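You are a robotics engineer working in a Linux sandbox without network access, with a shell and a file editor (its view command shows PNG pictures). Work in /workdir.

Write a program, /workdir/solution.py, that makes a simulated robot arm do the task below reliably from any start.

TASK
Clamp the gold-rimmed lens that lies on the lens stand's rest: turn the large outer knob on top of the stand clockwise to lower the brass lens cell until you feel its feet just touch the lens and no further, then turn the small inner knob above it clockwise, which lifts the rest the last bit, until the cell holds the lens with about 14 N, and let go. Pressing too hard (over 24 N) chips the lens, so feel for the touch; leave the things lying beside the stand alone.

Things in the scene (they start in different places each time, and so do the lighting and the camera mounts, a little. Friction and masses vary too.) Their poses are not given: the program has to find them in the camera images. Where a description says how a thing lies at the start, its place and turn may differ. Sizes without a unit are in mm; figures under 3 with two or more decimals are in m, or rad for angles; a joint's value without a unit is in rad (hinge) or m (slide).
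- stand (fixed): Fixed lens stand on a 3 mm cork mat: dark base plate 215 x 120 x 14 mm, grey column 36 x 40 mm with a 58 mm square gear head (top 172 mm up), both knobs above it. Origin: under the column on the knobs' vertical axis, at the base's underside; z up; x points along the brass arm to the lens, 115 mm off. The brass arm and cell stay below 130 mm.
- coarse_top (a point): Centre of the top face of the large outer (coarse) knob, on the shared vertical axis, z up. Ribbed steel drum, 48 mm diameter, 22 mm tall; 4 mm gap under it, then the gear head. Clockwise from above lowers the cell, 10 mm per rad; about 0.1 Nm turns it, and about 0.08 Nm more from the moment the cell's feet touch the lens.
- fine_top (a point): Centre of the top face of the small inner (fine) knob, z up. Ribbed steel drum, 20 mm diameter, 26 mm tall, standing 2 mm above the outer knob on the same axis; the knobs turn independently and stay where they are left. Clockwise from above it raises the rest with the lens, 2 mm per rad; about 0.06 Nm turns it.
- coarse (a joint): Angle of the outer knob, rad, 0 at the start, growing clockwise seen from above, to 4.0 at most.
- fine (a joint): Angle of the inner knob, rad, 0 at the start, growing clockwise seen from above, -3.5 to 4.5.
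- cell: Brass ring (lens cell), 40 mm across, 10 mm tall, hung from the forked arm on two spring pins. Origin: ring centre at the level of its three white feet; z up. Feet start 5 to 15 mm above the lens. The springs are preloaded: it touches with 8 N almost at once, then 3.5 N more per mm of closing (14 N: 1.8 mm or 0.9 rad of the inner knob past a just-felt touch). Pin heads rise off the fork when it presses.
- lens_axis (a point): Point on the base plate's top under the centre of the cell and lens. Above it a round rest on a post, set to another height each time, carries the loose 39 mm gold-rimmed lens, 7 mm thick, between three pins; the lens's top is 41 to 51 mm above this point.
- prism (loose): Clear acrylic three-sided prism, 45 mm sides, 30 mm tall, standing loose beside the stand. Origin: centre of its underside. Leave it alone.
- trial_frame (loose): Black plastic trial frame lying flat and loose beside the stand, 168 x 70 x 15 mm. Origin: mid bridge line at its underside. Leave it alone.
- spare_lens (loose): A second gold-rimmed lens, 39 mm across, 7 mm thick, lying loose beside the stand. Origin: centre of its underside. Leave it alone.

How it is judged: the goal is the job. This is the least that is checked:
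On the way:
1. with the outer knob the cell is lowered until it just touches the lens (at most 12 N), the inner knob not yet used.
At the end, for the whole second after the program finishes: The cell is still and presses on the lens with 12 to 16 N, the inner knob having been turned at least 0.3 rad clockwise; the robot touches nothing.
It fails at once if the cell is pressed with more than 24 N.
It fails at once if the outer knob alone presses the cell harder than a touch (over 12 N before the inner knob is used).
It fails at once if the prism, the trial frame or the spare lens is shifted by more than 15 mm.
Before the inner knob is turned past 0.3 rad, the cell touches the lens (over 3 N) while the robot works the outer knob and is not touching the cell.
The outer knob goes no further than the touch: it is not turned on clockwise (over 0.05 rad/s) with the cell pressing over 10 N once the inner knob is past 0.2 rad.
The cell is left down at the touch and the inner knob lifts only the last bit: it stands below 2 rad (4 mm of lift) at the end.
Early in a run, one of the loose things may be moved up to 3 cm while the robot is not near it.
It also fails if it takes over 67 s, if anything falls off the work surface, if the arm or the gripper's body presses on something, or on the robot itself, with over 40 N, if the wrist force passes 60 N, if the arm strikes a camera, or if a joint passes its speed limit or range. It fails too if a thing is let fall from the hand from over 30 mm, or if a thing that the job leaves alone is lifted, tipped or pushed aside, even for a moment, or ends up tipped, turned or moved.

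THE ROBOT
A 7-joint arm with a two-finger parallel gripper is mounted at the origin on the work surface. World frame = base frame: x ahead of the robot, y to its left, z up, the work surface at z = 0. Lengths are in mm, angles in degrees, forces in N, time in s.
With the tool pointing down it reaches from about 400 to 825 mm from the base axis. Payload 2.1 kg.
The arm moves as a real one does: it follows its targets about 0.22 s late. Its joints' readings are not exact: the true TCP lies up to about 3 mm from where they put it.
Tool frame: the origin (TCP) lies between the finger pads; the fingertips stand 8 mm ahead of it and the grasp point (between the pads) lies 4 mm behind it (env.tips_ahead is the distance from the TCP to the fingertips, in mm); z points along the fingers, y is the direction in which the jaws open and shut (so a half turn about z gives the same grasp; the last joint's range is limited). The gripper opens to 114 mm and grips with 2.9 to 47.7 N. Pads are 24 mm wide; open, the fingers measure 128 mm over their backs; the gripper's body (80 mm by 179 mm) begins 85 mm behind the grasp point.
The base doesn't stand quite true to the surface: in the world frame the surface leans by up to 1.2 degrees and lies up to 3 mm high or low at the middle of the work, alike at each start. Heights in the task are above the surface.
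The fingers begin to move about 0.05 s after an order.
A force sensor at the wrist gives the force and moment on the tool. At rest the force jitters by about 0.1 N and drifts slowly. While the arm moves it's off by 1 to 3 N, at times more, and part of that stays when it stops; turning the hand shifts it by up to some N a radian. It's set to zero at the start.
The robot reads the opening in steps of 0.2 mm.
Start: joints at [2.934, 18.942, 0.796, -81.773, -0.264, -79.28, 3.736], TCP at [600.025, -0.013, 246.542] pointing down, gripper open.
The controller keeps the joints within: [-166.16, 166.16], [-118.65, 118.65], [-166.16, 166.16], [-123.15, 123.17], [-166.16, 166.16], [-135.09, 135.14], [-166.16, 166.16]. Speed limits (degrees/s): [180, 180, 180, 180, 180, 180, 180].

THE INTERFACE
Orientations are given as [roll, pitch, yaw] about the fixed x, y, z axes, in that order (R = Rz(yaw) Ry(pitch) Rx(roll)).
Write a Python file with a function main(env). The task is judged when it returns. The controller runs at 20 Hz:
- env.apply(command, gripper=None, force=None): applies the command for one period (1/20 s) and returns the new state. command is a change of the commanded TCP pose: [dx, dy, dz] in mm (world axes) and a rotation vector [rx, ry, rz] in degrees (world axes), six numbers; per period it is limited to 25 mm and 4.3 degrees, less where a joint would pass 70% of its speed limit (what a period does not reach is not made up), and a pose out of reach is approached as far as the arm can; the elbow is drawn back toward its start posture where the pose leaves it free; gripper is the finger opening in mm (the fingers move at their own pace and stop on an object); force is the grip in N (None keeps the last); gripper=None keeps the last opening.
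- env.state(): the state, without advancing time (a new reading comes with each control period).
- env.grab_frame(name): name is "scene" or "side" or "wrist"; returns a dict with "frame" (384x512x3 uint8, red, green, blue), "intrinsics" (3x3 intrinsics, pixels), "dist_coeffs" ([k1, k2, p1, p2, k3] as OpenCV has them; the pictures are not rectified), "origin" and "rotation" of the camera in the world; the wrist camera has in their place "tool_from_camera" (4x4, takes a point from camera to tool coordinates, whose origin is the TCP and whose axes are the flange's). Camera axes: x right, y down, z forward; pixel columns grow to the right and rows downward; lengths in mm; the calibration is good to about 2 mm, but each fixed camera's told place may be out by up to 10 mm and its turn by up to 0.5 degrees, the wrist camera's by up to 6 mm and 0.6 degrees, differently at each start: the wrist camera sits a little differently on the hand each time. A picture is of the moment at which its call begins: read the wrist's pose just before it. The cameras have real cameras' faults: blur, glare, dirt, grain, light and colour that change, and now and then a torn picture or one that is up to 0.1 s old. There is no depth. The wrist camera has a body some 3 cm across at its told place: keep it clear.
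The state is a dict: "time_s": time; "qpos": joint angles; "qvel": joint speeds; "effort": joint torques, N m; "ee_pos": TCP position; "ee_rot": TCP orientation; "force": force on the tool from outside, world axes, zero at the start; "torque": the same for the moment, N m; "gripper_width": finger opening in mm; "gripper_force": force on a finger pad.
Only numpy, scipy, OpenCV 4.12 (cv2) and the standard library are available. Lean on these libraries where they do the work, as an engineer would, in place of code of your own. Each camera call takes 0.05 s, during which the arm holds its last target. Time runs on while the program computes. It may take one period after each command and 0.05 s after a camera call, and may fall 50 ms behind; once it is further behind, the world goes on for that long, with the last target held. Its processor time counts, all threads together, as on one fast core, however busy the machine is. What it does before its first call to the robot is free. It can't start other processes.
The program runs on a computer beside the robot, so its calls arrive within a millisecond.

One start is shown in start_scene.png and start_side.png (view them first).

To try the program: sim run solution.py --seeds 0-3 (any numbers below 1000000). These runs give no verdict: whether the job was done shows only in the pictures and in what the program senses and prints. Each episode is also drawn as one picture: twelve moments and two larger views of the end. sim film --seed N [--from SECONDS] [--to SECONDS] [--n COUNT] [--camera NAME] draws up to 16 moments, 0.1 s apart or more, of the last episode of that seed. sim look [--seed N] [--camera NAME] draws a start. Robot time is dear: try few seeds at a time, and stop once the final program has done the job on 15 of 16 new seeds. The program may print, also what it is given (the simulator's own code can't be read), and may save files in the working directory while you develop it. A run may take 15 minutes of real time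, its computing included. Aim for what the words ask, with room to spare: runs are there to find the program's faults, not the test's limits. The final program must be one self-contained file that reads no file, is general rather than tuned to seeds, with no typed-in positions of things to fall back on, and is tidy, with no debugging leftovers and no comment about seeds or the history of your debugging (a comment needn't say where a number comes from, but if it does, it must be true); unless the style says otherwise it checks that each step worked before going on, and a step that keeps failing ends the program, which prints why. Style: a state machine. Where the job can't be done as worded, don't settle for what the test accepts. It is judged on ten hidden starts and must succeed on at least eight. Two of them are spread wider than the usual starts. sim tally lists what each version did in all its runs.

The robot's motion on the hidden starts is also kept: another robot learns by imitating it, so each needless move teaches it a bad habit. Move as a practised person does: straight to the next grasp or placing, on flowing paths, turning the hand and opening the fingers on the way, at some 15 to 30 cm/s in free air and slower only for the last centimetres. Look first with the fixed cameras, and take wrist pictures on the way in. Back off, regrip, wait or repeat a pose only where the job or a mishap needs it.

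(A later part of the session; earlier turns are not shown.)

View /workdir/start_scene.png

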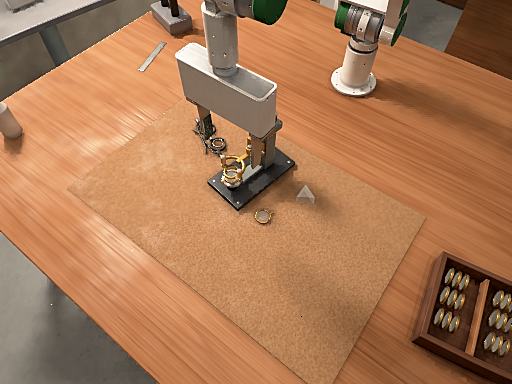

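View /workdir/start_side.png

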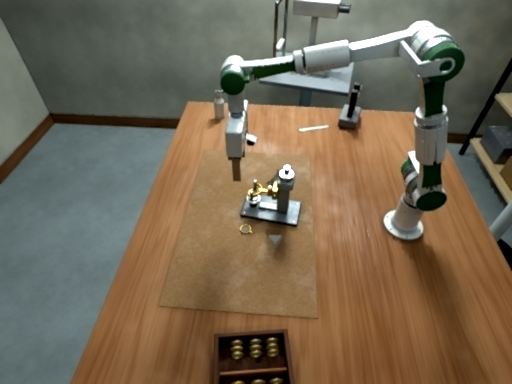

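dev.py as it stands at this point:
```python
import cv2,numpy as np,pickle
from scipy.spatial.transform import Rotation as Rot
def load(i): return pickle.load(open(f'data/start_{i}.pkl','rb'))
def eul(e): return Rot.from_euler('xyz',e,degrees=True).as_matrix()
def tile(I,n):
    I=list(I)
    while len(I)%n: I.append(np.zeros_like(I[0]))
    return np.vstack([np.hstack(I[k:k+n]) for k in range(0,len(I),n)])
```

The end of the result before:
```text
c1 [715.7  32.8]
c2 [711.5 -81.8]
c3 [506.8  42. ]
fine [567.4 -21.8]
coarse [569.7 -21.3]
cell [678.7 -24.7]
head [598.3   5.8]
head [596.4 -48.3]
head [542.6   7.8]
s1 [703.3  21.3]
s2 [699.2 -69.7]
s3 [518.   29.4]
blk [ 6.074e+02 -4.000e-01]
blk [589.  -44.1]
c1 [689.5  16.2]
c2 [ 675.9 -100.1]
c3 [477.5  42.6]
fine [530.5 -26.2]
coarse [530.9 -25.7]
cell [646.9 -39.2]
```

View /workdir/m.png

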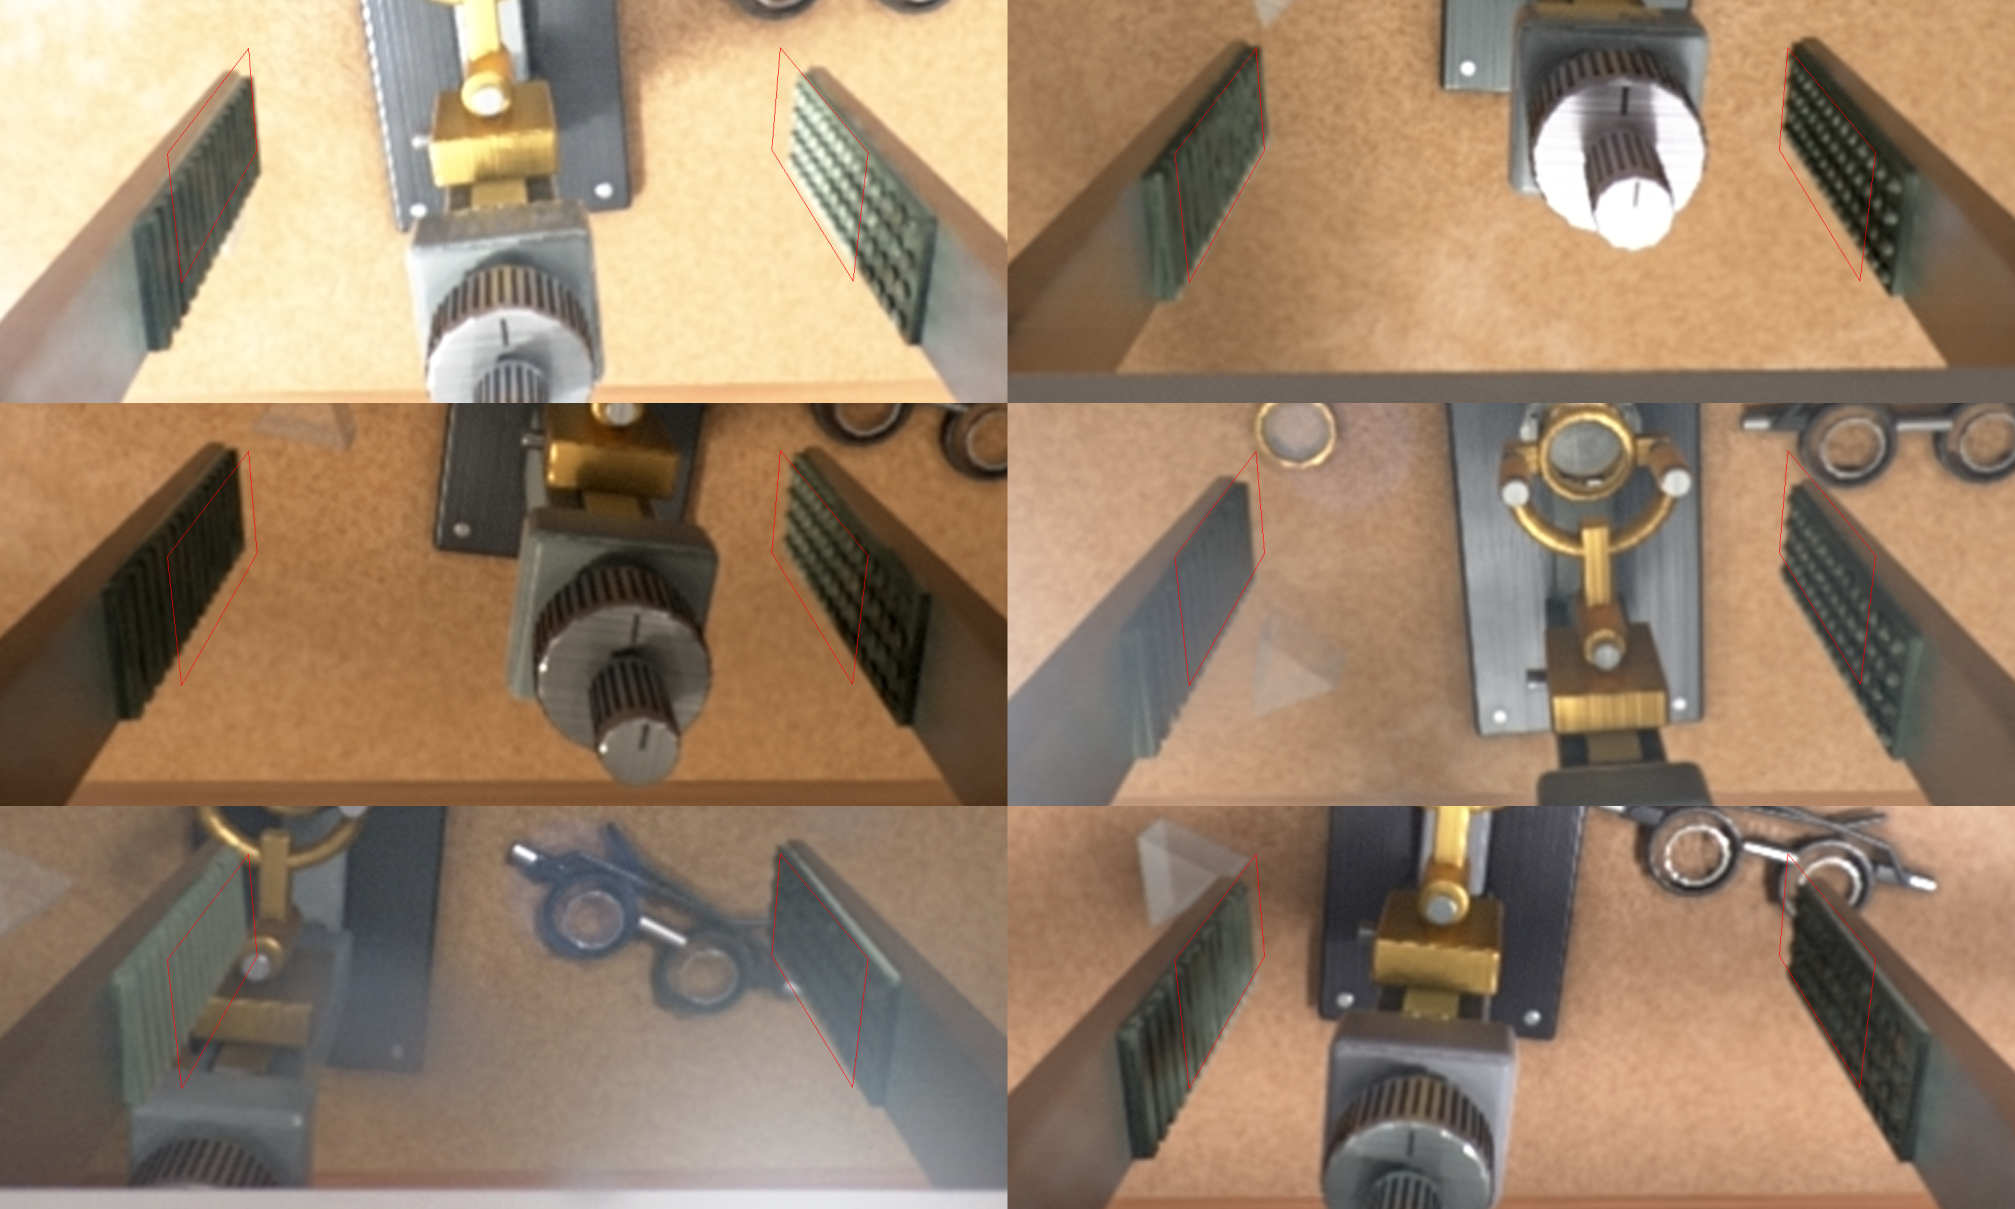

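```bash
cd /workdir; cat > vis1.py <<'E'
import cv2
import numpy as np
from scipy.optimize import least_squares
from scipy.spatial.transform import Rotation

# Stand, in its own frame with heights above the work surface (mm).
PLATE_X, PLATE_HALF_Y, PLATE_TOP = (-60.0, 155.0), 60.0, 17.0
HEAD_HALF, HEAD_TOP = 29.0, 175.0
OUTER_R, OUTER_BOTTOM, OUTER_TOP = 24.0, 179.0, 201.0
INNER_R, INNER_TOP = 10.0, 229.0


def pose(position, rotation):
    matrix = np.eye(4)
    matrix[:3, :3], matrix[:3, 3] = rotation.as_matrix(), position
    return matrix


def rpy(angles):
    return Rotation.from_euler("xyz", angles, degrees=True)


def transform(matrix, points):
    return points @ matrix[:3, :3].T + matrix[:3, 3]


def box(xs, ys, zs):
    return np.array([[x, y, z] for x in xs for y in ys for z in zs], float)


class Picture:
    """A rectified picture with the poses of its camera and of the tool."""

    def __init__(self, shot, state):
        self.K = np.array(shot["intrinsics"], float)
        self.tool = pose(state["ee_pos"], rpy(state["ee_rot"]))
        self.opening = state["gripper_width"]
        if "tool_from_camera" in shot:
            self.mount = np.array(shot["tool_from_camera"], float)
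            self.camera = self.tool @ self.mount
        else:
            self.camera = pose(shot["origin"], rpy(shot["rotation"]))
        self.rgb = cv2.undistort(shot["frame"], self.K, np.array(shot["dist_coeffs"], float))
        log = np.log(cv2.GaussianBlur(self.rgb.astype(np.float32), (0, 0), 0.8) + 10.0)
        self.greyness = log[..., 2] - log[..., 0]
        self.brightness = log[..., 1].copy()

    def pixels(self, camera_points):
        rays = camera_points @ self.K.T
        return rays[..., :2] / rays[..., 2:]

    def project(self, world_points):
        return self.pixels(transform(np.linalg.inv(self.camera), world_points))


def sample(image, pixels):
    grid = np.atleast_3d(pixels).astype(np.float32) if pixels.ndim == 3 else pixels[None].astype(np.float32)
    values = cv2.remap(image, grid, None, cv2.INTER_LINEAR, borderMode=cv2.BORDER_REPLICATE)
    return values.reshape(pixels.shape[:-1])


def stand_pose(x, y, z, yaw):
    return pose([x, y, z], Rotation.from_euler("z", yaw))


def grey_evidence(picture):
    """Per pixel: about 1 on grey parts, 0 on cork or wood, below 0 on brass; NaN on the hand."""
    small = cv2.resize(picture.greyness, None, fx=0.125, fy=0.125, interpolation=cv2.INTER_AREA)
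    background = cv2.resize(median_filter(small, 15), picture.greyness.shape[::-1])
    evidence = np.clip((picture.greyness - background) / 0.35, -1.0, 1.0)
    body = transform(picture.tool, box((-45, 45), (-95, 95), (-200, -85)))
    hidden = np.zeros(evidence.shape, np.uint8)
    cv2.fillConvexPoly(hidden, cv2.convexHull(picture.project(body).astype(np.int32)), 1)
    evidence[hidden > 0] = 0.25
    return evidence

from scipy.ndimage import median_filter

def find_stand(pictures):
    cell = 4.0
    xs, ys = np.arange(200, 1000, cell), np.arange(-440, 440, cell)
    grid = np.dstack([*np.meshgrid(xs, ys), np.full((len(ys), len(xs)), PLATE_TOP)])
    evidence = [grey_evidence(p) for p in pictures]
    plans = [sample(e, p.project(grid)) for e, p in zip(evidence, pictures)]
    reach = 36
    u, v = np.meshgrid(*[np.arange(-reach, reach + 1) * cell] * 2)
    best = None
    for yaw in np.radians(np.arange(-90, 90, 5)):
        along, across = u * np.cos(yaw) + v * np.sin(yaw), v * np.cos(yaw) - u * np.sin(yaw)
        outside = np.maximum(abs(along) - np.ptp(PLATE_X) / 2, abs(across) - PLATE_HALF_Y)
        inner, outer = (outside < 0) & (outside > -20), (outside > 0) & (outside < 20)
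        template = (inner / inner.sum() - outer / outer.sum()).astype(np.float32)
        scores = [cv2.matchTemplate(plan, template, cv2.TM_CCORR) for plan in plans]
        total = sum(cv2.dilate(s, np.ones((5, 5), np.uint8)) + 0.2 * s for s in scores) / (1.2 * len(scores))
        _, score, _, (i, j) = cv2.minMaxLoc(total)
        if best is None or score > best[0]:
            peaks = []
            for s in scores:
                i0, j0 = max(i - 3, 0), max(j - 3, 0)
                di, dj = cv2.minMaxLoc(s[j0:j + 4, i0:i + 4])[3]
                peaks.append([xs[i0 + di + reach], ys[j0 + dj + reach]])
            best = score, yaw, np.mean(peaks, axis=0), peaks
    score, yaw, centre, peaks = best
    grey = box((-12, 0, 12), (-12, 0, 12), (110, 140, 170, 195))
    brass = box((40, 55, 70, 85, 100), (-8, 0, 8), (85, 100))
    options = []
    for heading in (yaw, yaw + np.pi):
        origin = centre - np.mean(PLATE_X) * np.array([np.cos(heading), np.sin(heading)])
        T = stand_pose(*origin, 0.0, heading)
        fit = np.mean([sample(e, p.project(transform(T, grey))).mean() - sample(e, p.project(transform(T, brass))).mean()
                       for e, p in zip(evidence, pictures)])
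        options.append((fit, np.array([*origin, 0.0, heading])))
    return max(options, key=lambda o: o[0])[1], score, [o[0] for o in options], peaks
E
cat > t1.py <<'E'
from dev import *
from vis1 import *
import time
I=[]
for i in range(32):
    d=load(i);t=time.process_time();P=[Picture(d[c],d['state']) for c in ('scene','side')]
    s,sc,f,pk=find_stand(P);print(i,s[:2].round(),np.degrees(s[3]).round(),round(sc,2),np.round(f,2),np.subtract(*pk),round(time.process_time()-t,2))
    w=Picture(d['wrist'],d['state']);f=w.rgb[...,::-1].copy();T=stand_pose(*s)
    cv2.polylines(f,[w.project(transform(T,box(PLATE_X,(-60,60),[17])[[0,1,3,2]])).astype(np.int32)],True,(0,0,255),2)
    cv2.circle(f,tuple(w.project(transform(T,np.array([[0,0,229.]])))[0].astype(int)),5,(0,0,255),-1)
    I.append(cv2.resize(f,None,fx=.5,fy=.5,interpolation=cv2.INTER_AREA))
cv2.imwrite('m.png',tile(I,6))
E
OMP_NUM_THREADS=1 python3 t1.py
```

View /workdir/m.png

```text
0 [487.  18.] 5.0 0.63 [ 0.9  -0.45] [  4. -12.] 0.21
1 [574. 166.] 15.0 0.74 [ 1.06 -0.23] [16. -4.] 0.2
2 [588. -62.] -15.0 0.57 [ 1.02 -0.47] [ 4. -4.] 0.19
3 [ 488. -100.] 15.0 0.48 [0.94 0.18] [-4.  8.] 0.18
4 [428. 100.] -15.0 0.56 [ 1.37 -0.08] [20. -8.] 0.17
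5 [558. -16.] 0.0 0.55 [0.89 0.31] [-12.  -8.] 0.16
6 [435. -58.] -10.0 0.55 [0.75 0.02] [20.  4.] 0.17
7 [520. 108.] 0.0 0.64 [1.15 0.04] [-8.  0.] 0.18
8 [425. 130.] 10.0 0.79 [0.55 0.19] [16.  4.] 0.14
9 [581. -70.] 30.0 0.59 [ 0.93 -0.25] [  4. -20.] 0.15
10 [547. -26.] -30.0 0.64 [ 0.82 -0.37] [ 8. -4.] 0.19
11 [491. -70.] -20.0 0.69 [ 0.7 -0.2] [ 0. -4.] 0.16
12 [588. 164.] 0.0 0.82 [0.91 0.09] [ 0. -8.] 0.14
13 [565. 162.] -5.0 0.64 [ 1.07 -0.07] [ 0. -4.] 0.17
14 [ 481. -160.] 30.0 0.55 [0.76 0.05] [-4.  8.] 0.2
15 [483. 182.] -30.0 0.66 [0.96 0.13] [ 0. -4.] 0.18
16 [602.  38.] 180.0 0.56 [0.11 0.12] [ 4. 20.] 0.16
17 [523. -26.] -5.0 0.57 [ 1.28 -0.3 ] [20. 12.] 0.14
18 [535.  98.] -25.0 0.58 [ 1.   -0.71] [ 12. -12.] 0.2
19 [505. 108.] -5.0 0.7 [0.77 0.38] [-16.   0.] 0.17
20 [525. -12.] -10.0 0.76 [ 0.77 -0.03] [ 0. -8.] 0.17
21 [533.  90.] -10.0 0.58 [ 0.86 -0.32] [  8. -20.] 0.15
22 [473. -18.] 20.0 0.63 [ 0.99 -0.01] [-4.  4.] 0.18
23 [423. 124.] -20.0 0.61 [1.09 0.01] [-8.  0.] 0.19
24 [559.  34.] -10.0 0.58 [ 1.22 -0.14] [-4. 12.] 0.17
25 [ 605. -156.] 155.0 0.62 [0.7  0.73] [4. 0.] 0.19
26 [511.  54.] -20.0 0.58 [ 1.04 -0.43] [16. -4.] 0.15
27 [443. -22.] 5.0 0.65 [0.83 0.  ] [4. 4.] 0.2
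28 [463. 112.] -5.0 0.63 [ 0.92 -0.13] [4. 0.] 0.17
29 [575.  28.] -5.0 0.55 [ 0.69 -0.52] [ 20. -24.] 0.14
30 [442. -50.] -15.0 0.73 [ 0.38 -0.04] [-8. 12.] 0.14
31 [ 549. -124.] 10.0 0.57 [0.85 0.51] [0. 8.] 0.14
```

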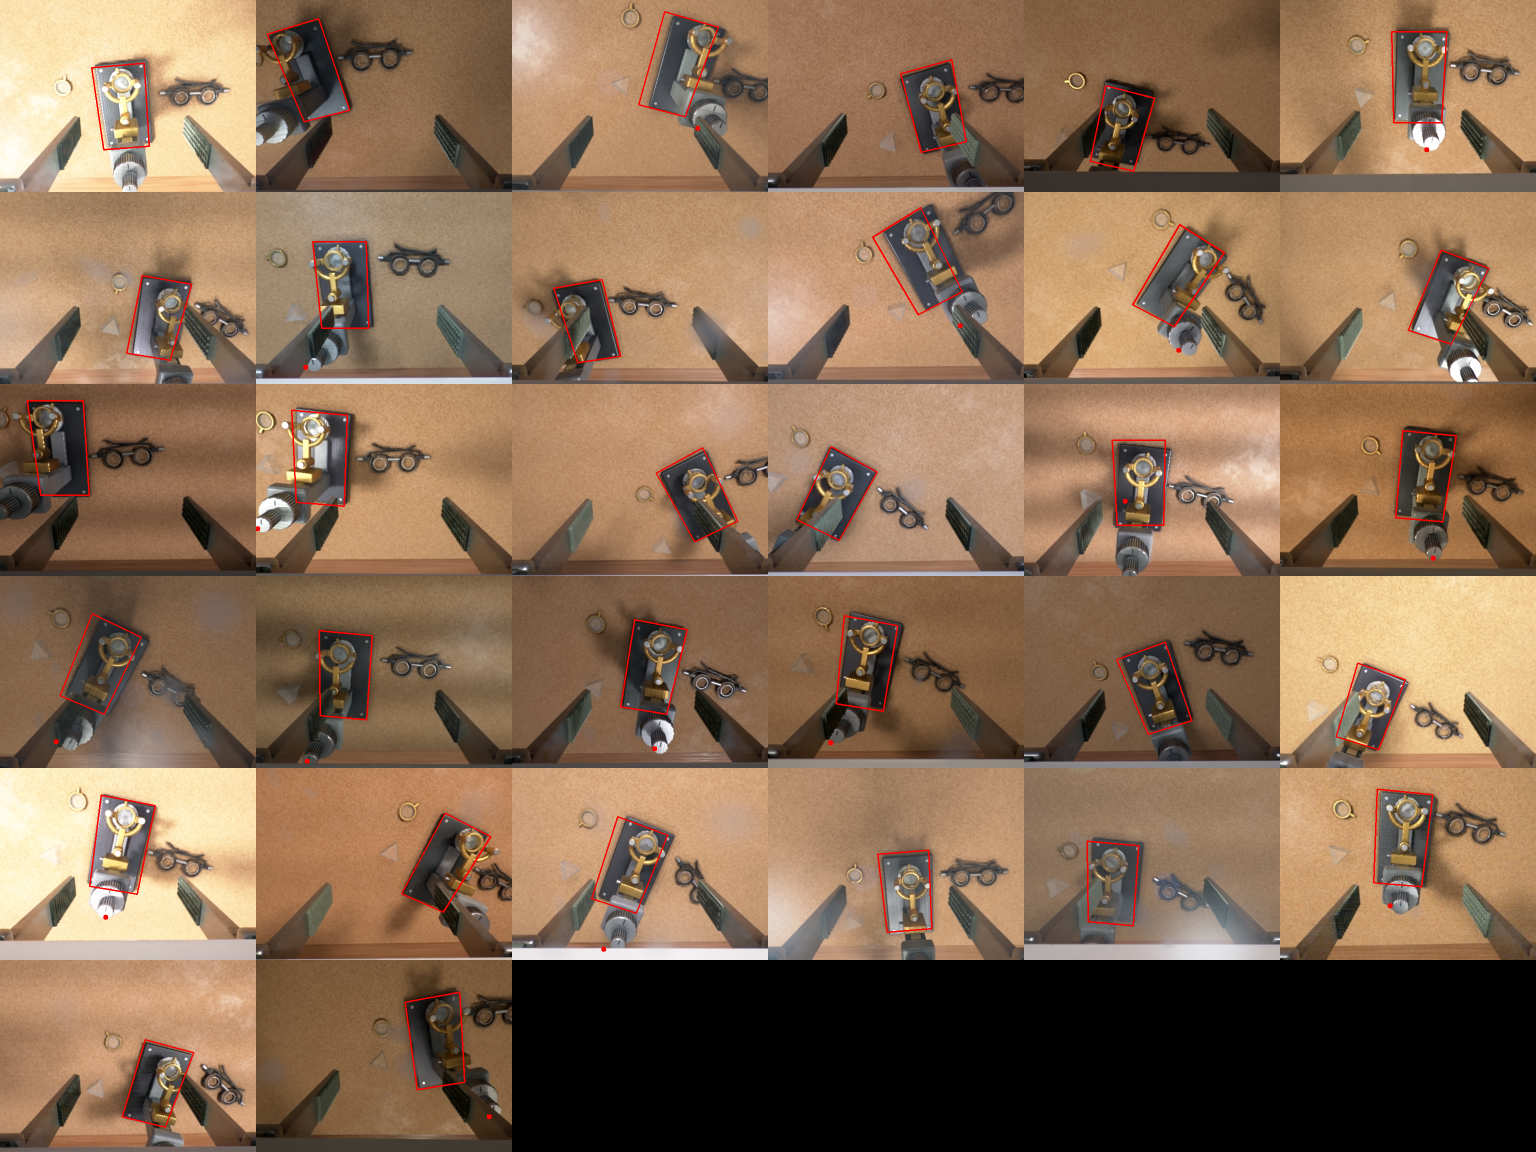

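```bash
cd /workdir; python3 - <<'E'
s=open('vis1.py').read()
s=s.replace('''    body = transform(picture.tool''','''    if hasattr(picture, "mount"):
        return evidence
    body = transform(picture.tool''')
s=s.replace("for e, p in zip(evidence, pictures)]\n    reach","for e, p in zip(evidence, pictures[:2])]\n    reach")
s=s.replace("brass = box((40, 55, 70, 85, 100), (-8, 0, 8), (85, 100))","brass = box((40, 55, 70, 85, 100), (-8, 0, 8), (85, 100))")
open('vis1.py','w').write(s)
E
sed -i "s/for c in ('scene','side')\]/for c in ('scene','side','wrist')]/" t1.py; python3 t1.py | awk '{print}' | cut -c1-70
cat vis1.py > hover.py; cat >> hover.py <<'E'
import pickle,time
def main(env):
    d={'state':env.state()}
    for c in ('scene','side','wrist'): d[c]=env.grab_frame(c)
    s=find_stand([Picture(d[c],d['state']) for c in ('scene','side','wrist')])[0]
    d['coarse']=s; log=[];pics=[]
    st=env.state();p0=np.array(st['ee_pos']);cur=p0.copy();y=0
    goal=np.array([s[0],s[1],262.]);n=24
    for k in range(1,n+12):
        t=min(k/n,1);m=t**3*(10-15*t+6*t*t);t2=min(k/8,1)
        p=p0+(goal-p0)*m;p[2]=p0[2]+(goal[2]-p0[2])*t2*t2*(3-2*t2)
        st=env.apply([*(p-cur),0,0,30*m-y],gripper=114-24*m);cur=p;y=30*m
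        log.append((st,p.copy(),y))
        if k in (n-2,n+3,n+10):
            st=env.state();pics.append((env.grab_frame('wrist'),st))
    d['log']=log;d['pics']=pics
    pickle.dump(d,open('data/h_%d.pkl'%(time.time()*1000),'wb'))
E
sim run hover.py --seeds 0-11 | grep -v peaks; i=0; for f in $(ls data/h_*.pkl | sort); do mv $f data/hover_$i.pkl; i=$((i+1)); done
python3 -c "
from dev import *
np.set_printoptions(precision=2,suppress=True,linewidth=200)
D=[pickle.load(open(f'data/hover_{i}.pkl','rb')) for i in range(12)]
for st,p,y in D[1]['log']: print(round(st['time_s'],2),p,round(y,1),st['ee_pos'],st['ee_rot'],st['force'],st['torque'],round(st['gripper_width'],1))
cv2.imwrite('m.png',tile([d['pics'][1][0]['frame'][...,::-1] for d in D],3))"
```

View /workdir/m.png

```text
0 [487.  18.] 5.0 0.63 [ 0.77 -0.06] [  4. -12.] 0.18
1 [574. 166.] 15.0 0.74 [0.91 0.09] [16. -4.] 0.17
2 [588. -62.] -15.0 0.57 [ 0.73 -0.31] [ 4. -4.] 0.17
3 [ 488. -100.] 15.0 0.48 [0.86 0.33] [-4.  8.] 0.19
4 [428. 100.] -15.0 0.56 [1.06 0.06] [20. -8.] 0.18
5 [558. -16.] 0.0 0.55 [0.92 0.25] [-12.  -8.] 0.17
6 [435. -58.] -10.0 0.55 [ 0.78 -0.03] [20.  4.] 0.18
7 [520. 108.] 0.0 0.64 [1.02 0.19] [-8.  0.] 0.16
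8 [425. 130.] 10.0 0.79 [0.48 0.25] [16.  4.] 0.19
9 [581. -70.] 30.0 0.59 [ 0.57 -0.17] [  4. -20.] 0.19
10 [547. -26.] -30.0 0.64 [ 0.76 -0.18] [ 8. -4.] 0.2
11 [491. -70.] -20.0 0.69 [ 0.69 -0.01] [ 0. -4.] 0.18
12 [588. 164.] 0.0 0.82 [0.88 0.21] [ 0. -8.] 0.17
13 [565. 162.] -5.0 0.64 [0.88 0.12] [ 0. -4.] 0.17
14 [ 481. -160.] 30.0 0.55 [ 0.7  -0.07] [-4.  8.] 0.17
15 [483. 182.] -30.0 0.66 [ 0.85 -0.05] [ 0. -4.] 0.19
16 [602.  38.] 180.0 0.56 [0.23 0.27] [ 4. 20.] 0.17
17 [523. -26.] -5.0 0.57 [ 1.21 -0.05] [20. 12.] 0.18
18 [535.  98.] -25.0 0.58 [ 0.74 -0.23] [ 12. -12.] 0.17
19 [505. 108.] -5.0 0.7 [0.81 0.48] [-16.   0.] 0.18
20 [525. -12.] -10.0 0.76 [0.84 0.17] [ 0. -8.] 0.16
21 [533.  90.] -10.0 0.58 [ 0.91 -0.05] [  8. -20.] 0.18
22 [473. -18.] 20.0 0.63 [0.77 0.24] [-4.  4.] 0.19
23 [423. 124.] -20.0 0.61 [1.06 0.18] [-8.  0.] 0.2
24 [559.  34.] -10.0 0.58 [ 1.05 -0.05] [-4. 12.] 0.17
25 [ 519. -116.] -25.0 0.62 [0.79 0.66] [4. 0.] 0.2
26 [511.  54.] -20.0 0.58 [ 0.76 -0.2 ] [16. -4.] 0.19
27 [443. -22.] 5.0 0.65 [0.78 0.09] [4. 4.] 0.21
28 [463. 112.] -5.0 0.63 [0.76 0.08] [4. 0.] 0.22
29 [575.  28.] -5.0 0.55 [ 0.77 -0.24] [ 20. -24.] 0.16
30 [442. -50.] -15.0 0.73 [0.52 0.14] [-8. 12.] 0.17
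31 [ 549. -124.] 10.0 0.57 [0.79 0.48] [0. 8.] 0.18
seed 0: ran (3.35 s)
seed 1: ran (3.35 s)
seed 2: ran (3.35 s)
seed 3: ran (3.35 s)
seed 4: ran (3.35 s)
seed 5: ran (3.35 s)
seed 6: ran (3.35 s)
seed 7: ran (3.35 s)
seed 8: ran (3.35 s)
seed 9: ran (3.35 s)
seed 10: ran (3.35 s)
seed 11: ran (3.35 s)
seed 0 drawn, picture: /workdir/pics/film_44_0.png
seed 1 drawn, picture: /workdir/pics/film_44_1.png
seed 2 drawn, picture: /workdir/pics/film_44_2.png
seed 3 drawn, picture: /workdir/pics/film_44_3.png
seed 4 drawn, picture: /workdir/pics/film_44_4.png
seed 5 drawn, picture: /workdir/pics/film_44_5.png
seed 6 drawn, picture: /workdir/pics/film_44_6.png
seed 7 drawn, picture: /workdir/pics/film_44_7.png
seed 8 drawn, picture: /workdir/pics/film_44_8.png
seed 9 drawn, picture: /workdir/pics/film_44_9.png
seed 10 drawn, picture: /workdir/pics/film_44_10.png
seed 11 drawn, picture: /workdir/pics/film_44_11.png
12 run
0.2 [599.45   4.53 245.13] 0.0 [599.43   4.18 244.38] [-179.69    0.07    0.12] [-0.29 -0.94 -0.29] [-0.06  0.   -0.  ] 113.6
0.25 [599.4    4.24 247.13] 0.2 [599.45   4.31 244.39] [-179.68    0.06    0.13] [-0.01 -1.04  0.08] [-0.05  0.01  0.  ] 113.6
0.3 [599.28   3.51 249.95] 0.5 [599.32   4.43 244.4 ] [-179.68    0.08    0.14] [ 0.16 -0.63 -0.27] [-0.04 -0.02  0.  ] 113.6
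0.35 [599.06   2.22 253.19] 1.1 [598.48   3.83 244.75] [-179.75    0.21    0.23] [-0.31 -1.12 -0.53] [-0.07  0.02 -0.  ] 113.6
0.4 [598.73   0.3  256.42] 1.9 [598.09   3.44 246.1 ] [-179.77    0.28    0.4 ] [-0.26 -0.43 -0.54] [-0.03  0.01  0.  ] 113.2
0.45 [598.29  -2.29 259.25] 3.1 [598.41   2.28 248.49] [-179.82    0.21    0.66] [ 0.16 -0.57 -0.56] [-0.04  0.   -0.  ] 112.7
0.5 [597.73  -5.52 261.24] 4.6 [598.81   0.51 251.43] [-179.86    0.12    1.03] [ 0.05 -0.66 -0.12] [-0.04 -0.01  0.  ] 111.9
0.55 [597.08  -9.34 262.  ] 6.3 [598.75  -1.88 254.48] [-179.9     0.07    1.64] [ 0.15 -0.23  0.48] [-0.04  0.   -0.01] 110.9
0.6 [596.34 -13.67 262.  ] 8.3 [598.64  -4.69 257.26] [-179.93    0.02    2.48] [-0.2  -0.42 -0.05] [-0.04  0.    0.01] 109.7
0.65 [595.53 -18.4  262.  ] 10.4 [598.3   -7.52 259.38] [-179.94   -0.01    3.62] [-0.36  0.03  0.2 ] [-0.04 -0.   -0.01] 108.2
0.7 [594.67 -23.41 262.  ] 12.7 [597.81 -10.68 260.86] [-179.93   -0.02    5.03] [ 0.71 -0.05  0.32] [-0.03  0.01  0.  ] 106.5
0.75 [593.79 -28.57 262.  ] 15.0 [597.19 -14.35 261.87] [-179.93   -0.02    6.66] [ 0.17 -0.82 -0.33] [-0.04  0.02  0.  ] 104.9
0.8 [592.91 -33.72 262.  ] 17.3 [596.85 -18.47 262.84] [-179.94   -0.06    8.49] [-0.27 -0.46  0.84] [-0.05  0.01 -0.  ] 103.0
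0.85 [592.05 -38.73 262.  ] 19.6 [596.59 -22.96 263.82] [-179.95   -0.13   10.48] [ 0.03 -0.53  0.11] [-0.04  0.01 -0.01] 101.2
0.9 [591.24 -43.47 262.  ] 21.7 [596.41 -27.72 264.78] [-179.98   -0.22   12.57] [ 0.33 -0.97  0.29] [-0.04  0.01 -0.  ] 99.4
0.95 [590.5 -47.8 262. ] 23.7 [596.16 -32.63 265.6 ] [179.98  -0.3   14.71] [ 0.16 -0.41  0.43] [-0.05 -0.01 -0.  ] 97.5
1.0 [589.85 -51.62 262.  ] 25.4 [595.45 -37.53 265.95] [179.96  -0.32  16.89] [ 0.01 -0.15  0.71] [-0.05  0.   -0.  ] 96.0
1.05 [589.29 -54.85 262.  ] 26.9 [594.63 -42.32 266.07] [179.94  -0.31  19.08] [ 0.21 -0.92  0.18] [-0.05  0.01  0.  ] 94.5
1.1 [588.85 -57.43 262.  ] 28.1 [593.8  -46.86 266.12] [179.93  -0.29  21.25] [ 0.14 -0.73  0.26] [-0.04  0.01  0.  ] 93.2
1.15 [588.52 -59.35 262.  ] 28.9 [593.03 -51.02 266.16] [179.92  -0.28  23.14] [-0.19 -1.1   0.85] [-0.06  0.01 -0.  ] 92.2
1.2 [588.3  -60.64 262.  ] 29.5 [592.32 -54.73 266.17] [179.91  -0.26  24.78] [-0.61 -0.59 -0.09] [-0.06  0.01 -0.  ] 91.3
1.25 [588.18 -61.37 262.  ] 29.8 [591.72 -57.89 266.18] [179.91  -0.25  26.17] [-0.04 -0.61 -0.3 ] [-0.06  0.01  0.  ] 90.7
1.35 [588.13 -61.66 262.  ] 30.0 [590.83 -62.47 266.18] [179.9   -0.24  28.19] [-0.37 -0.65 -0.49] [-0.05  0.01  0.  ] 90.2
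1.4 [588.12 -61.71 262.  ] 30.0 [590.53 -63.88 266.15] [179.9   -0.23  28.8 ] [ 0.46 -0.74 -0.38] [-0.05  0.01  0.01] 90.0
1.45 [588.12 -61.71 262.  ] 30 [590.18 -64.78 265.92] [179.91  -0.2   29.23] [ 0.05 -0.55 -0.29] [-0.06  0.01  0.01] 90.0
1.5 [588.12 -61.71 262.  ] 30 [589.88 -65.27 265.58] [179.93  -0.17  29.53] [ 0.34 -0.83 -0.4 ] [-0.05  0.01  0.  ] 90.0
1.55 [588.12 -61.71 262.  ] 30 [589.59 -65.55 265.3 ] [179.95  -0.14  29.73] [ 0.23 -0.44 -0.05] [-0.05  0.01 -0.  ] 90.0
1.65 [588.12 -61.71 262.  ] 30 [589.25 -65.65 264.91] [179.97  -0.1   29.96] [ 0.06 -0.59  0.08] [-0.04  0.    0.  ] 90.0
1.7 [588.12 -61.71 262.  ] 30 [589.15 -65.63 264.79] [179.98  -0.09  30.02] [-0.03 -0.59  0.09] [-0.04  0.01  0.01] 90.0
1.75 [588.12 -61.71 262.  ] 30 [589.07 -65.65 264.71] [179.99  -0.08  30.05] [-0.04 -0.59 -0.12] [-0.05  0.01  0.  ] 90.0
1.8 [588.12 -61.71 262.  ] 30 [589.02 -65.62 264.66] [179.99  -0.07  30.07] [-0.15 -0.51  0.02] [-0.04  0.   -0.01] 90.0
1.85 [588.12 -61.71 262.  ] 30 [589.01 -65.65 264.63] [179.99  -0.07  30.09] [-0.03 -0.55 -0.18] [-0.04  0.01  0.  ] 90.0
1.9 [588.12 -61.71 262.  ] 30 [588.98 -65.66 264.62] [179.99  -0.07  30.09] [-0.03 -0.38  0.04] [-0.04  0.    0.  ] 90.0
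1.95 [588.12 -61.71 262.  ] 30 [588.92 -66.02 264.65] [179.98  -0.06  30.07] [-0.26 -0.46 -0.08] [-0.04  0.01  0.  ] 90.0
2.05 [588.12 -61.71 262.  ] 30 [588.69 -66.92 264.68] [179.96  -0.04  29.99] [ 0.18 -0.66 -0.01] [-0.04  0.01  0.  ] 90.0
```

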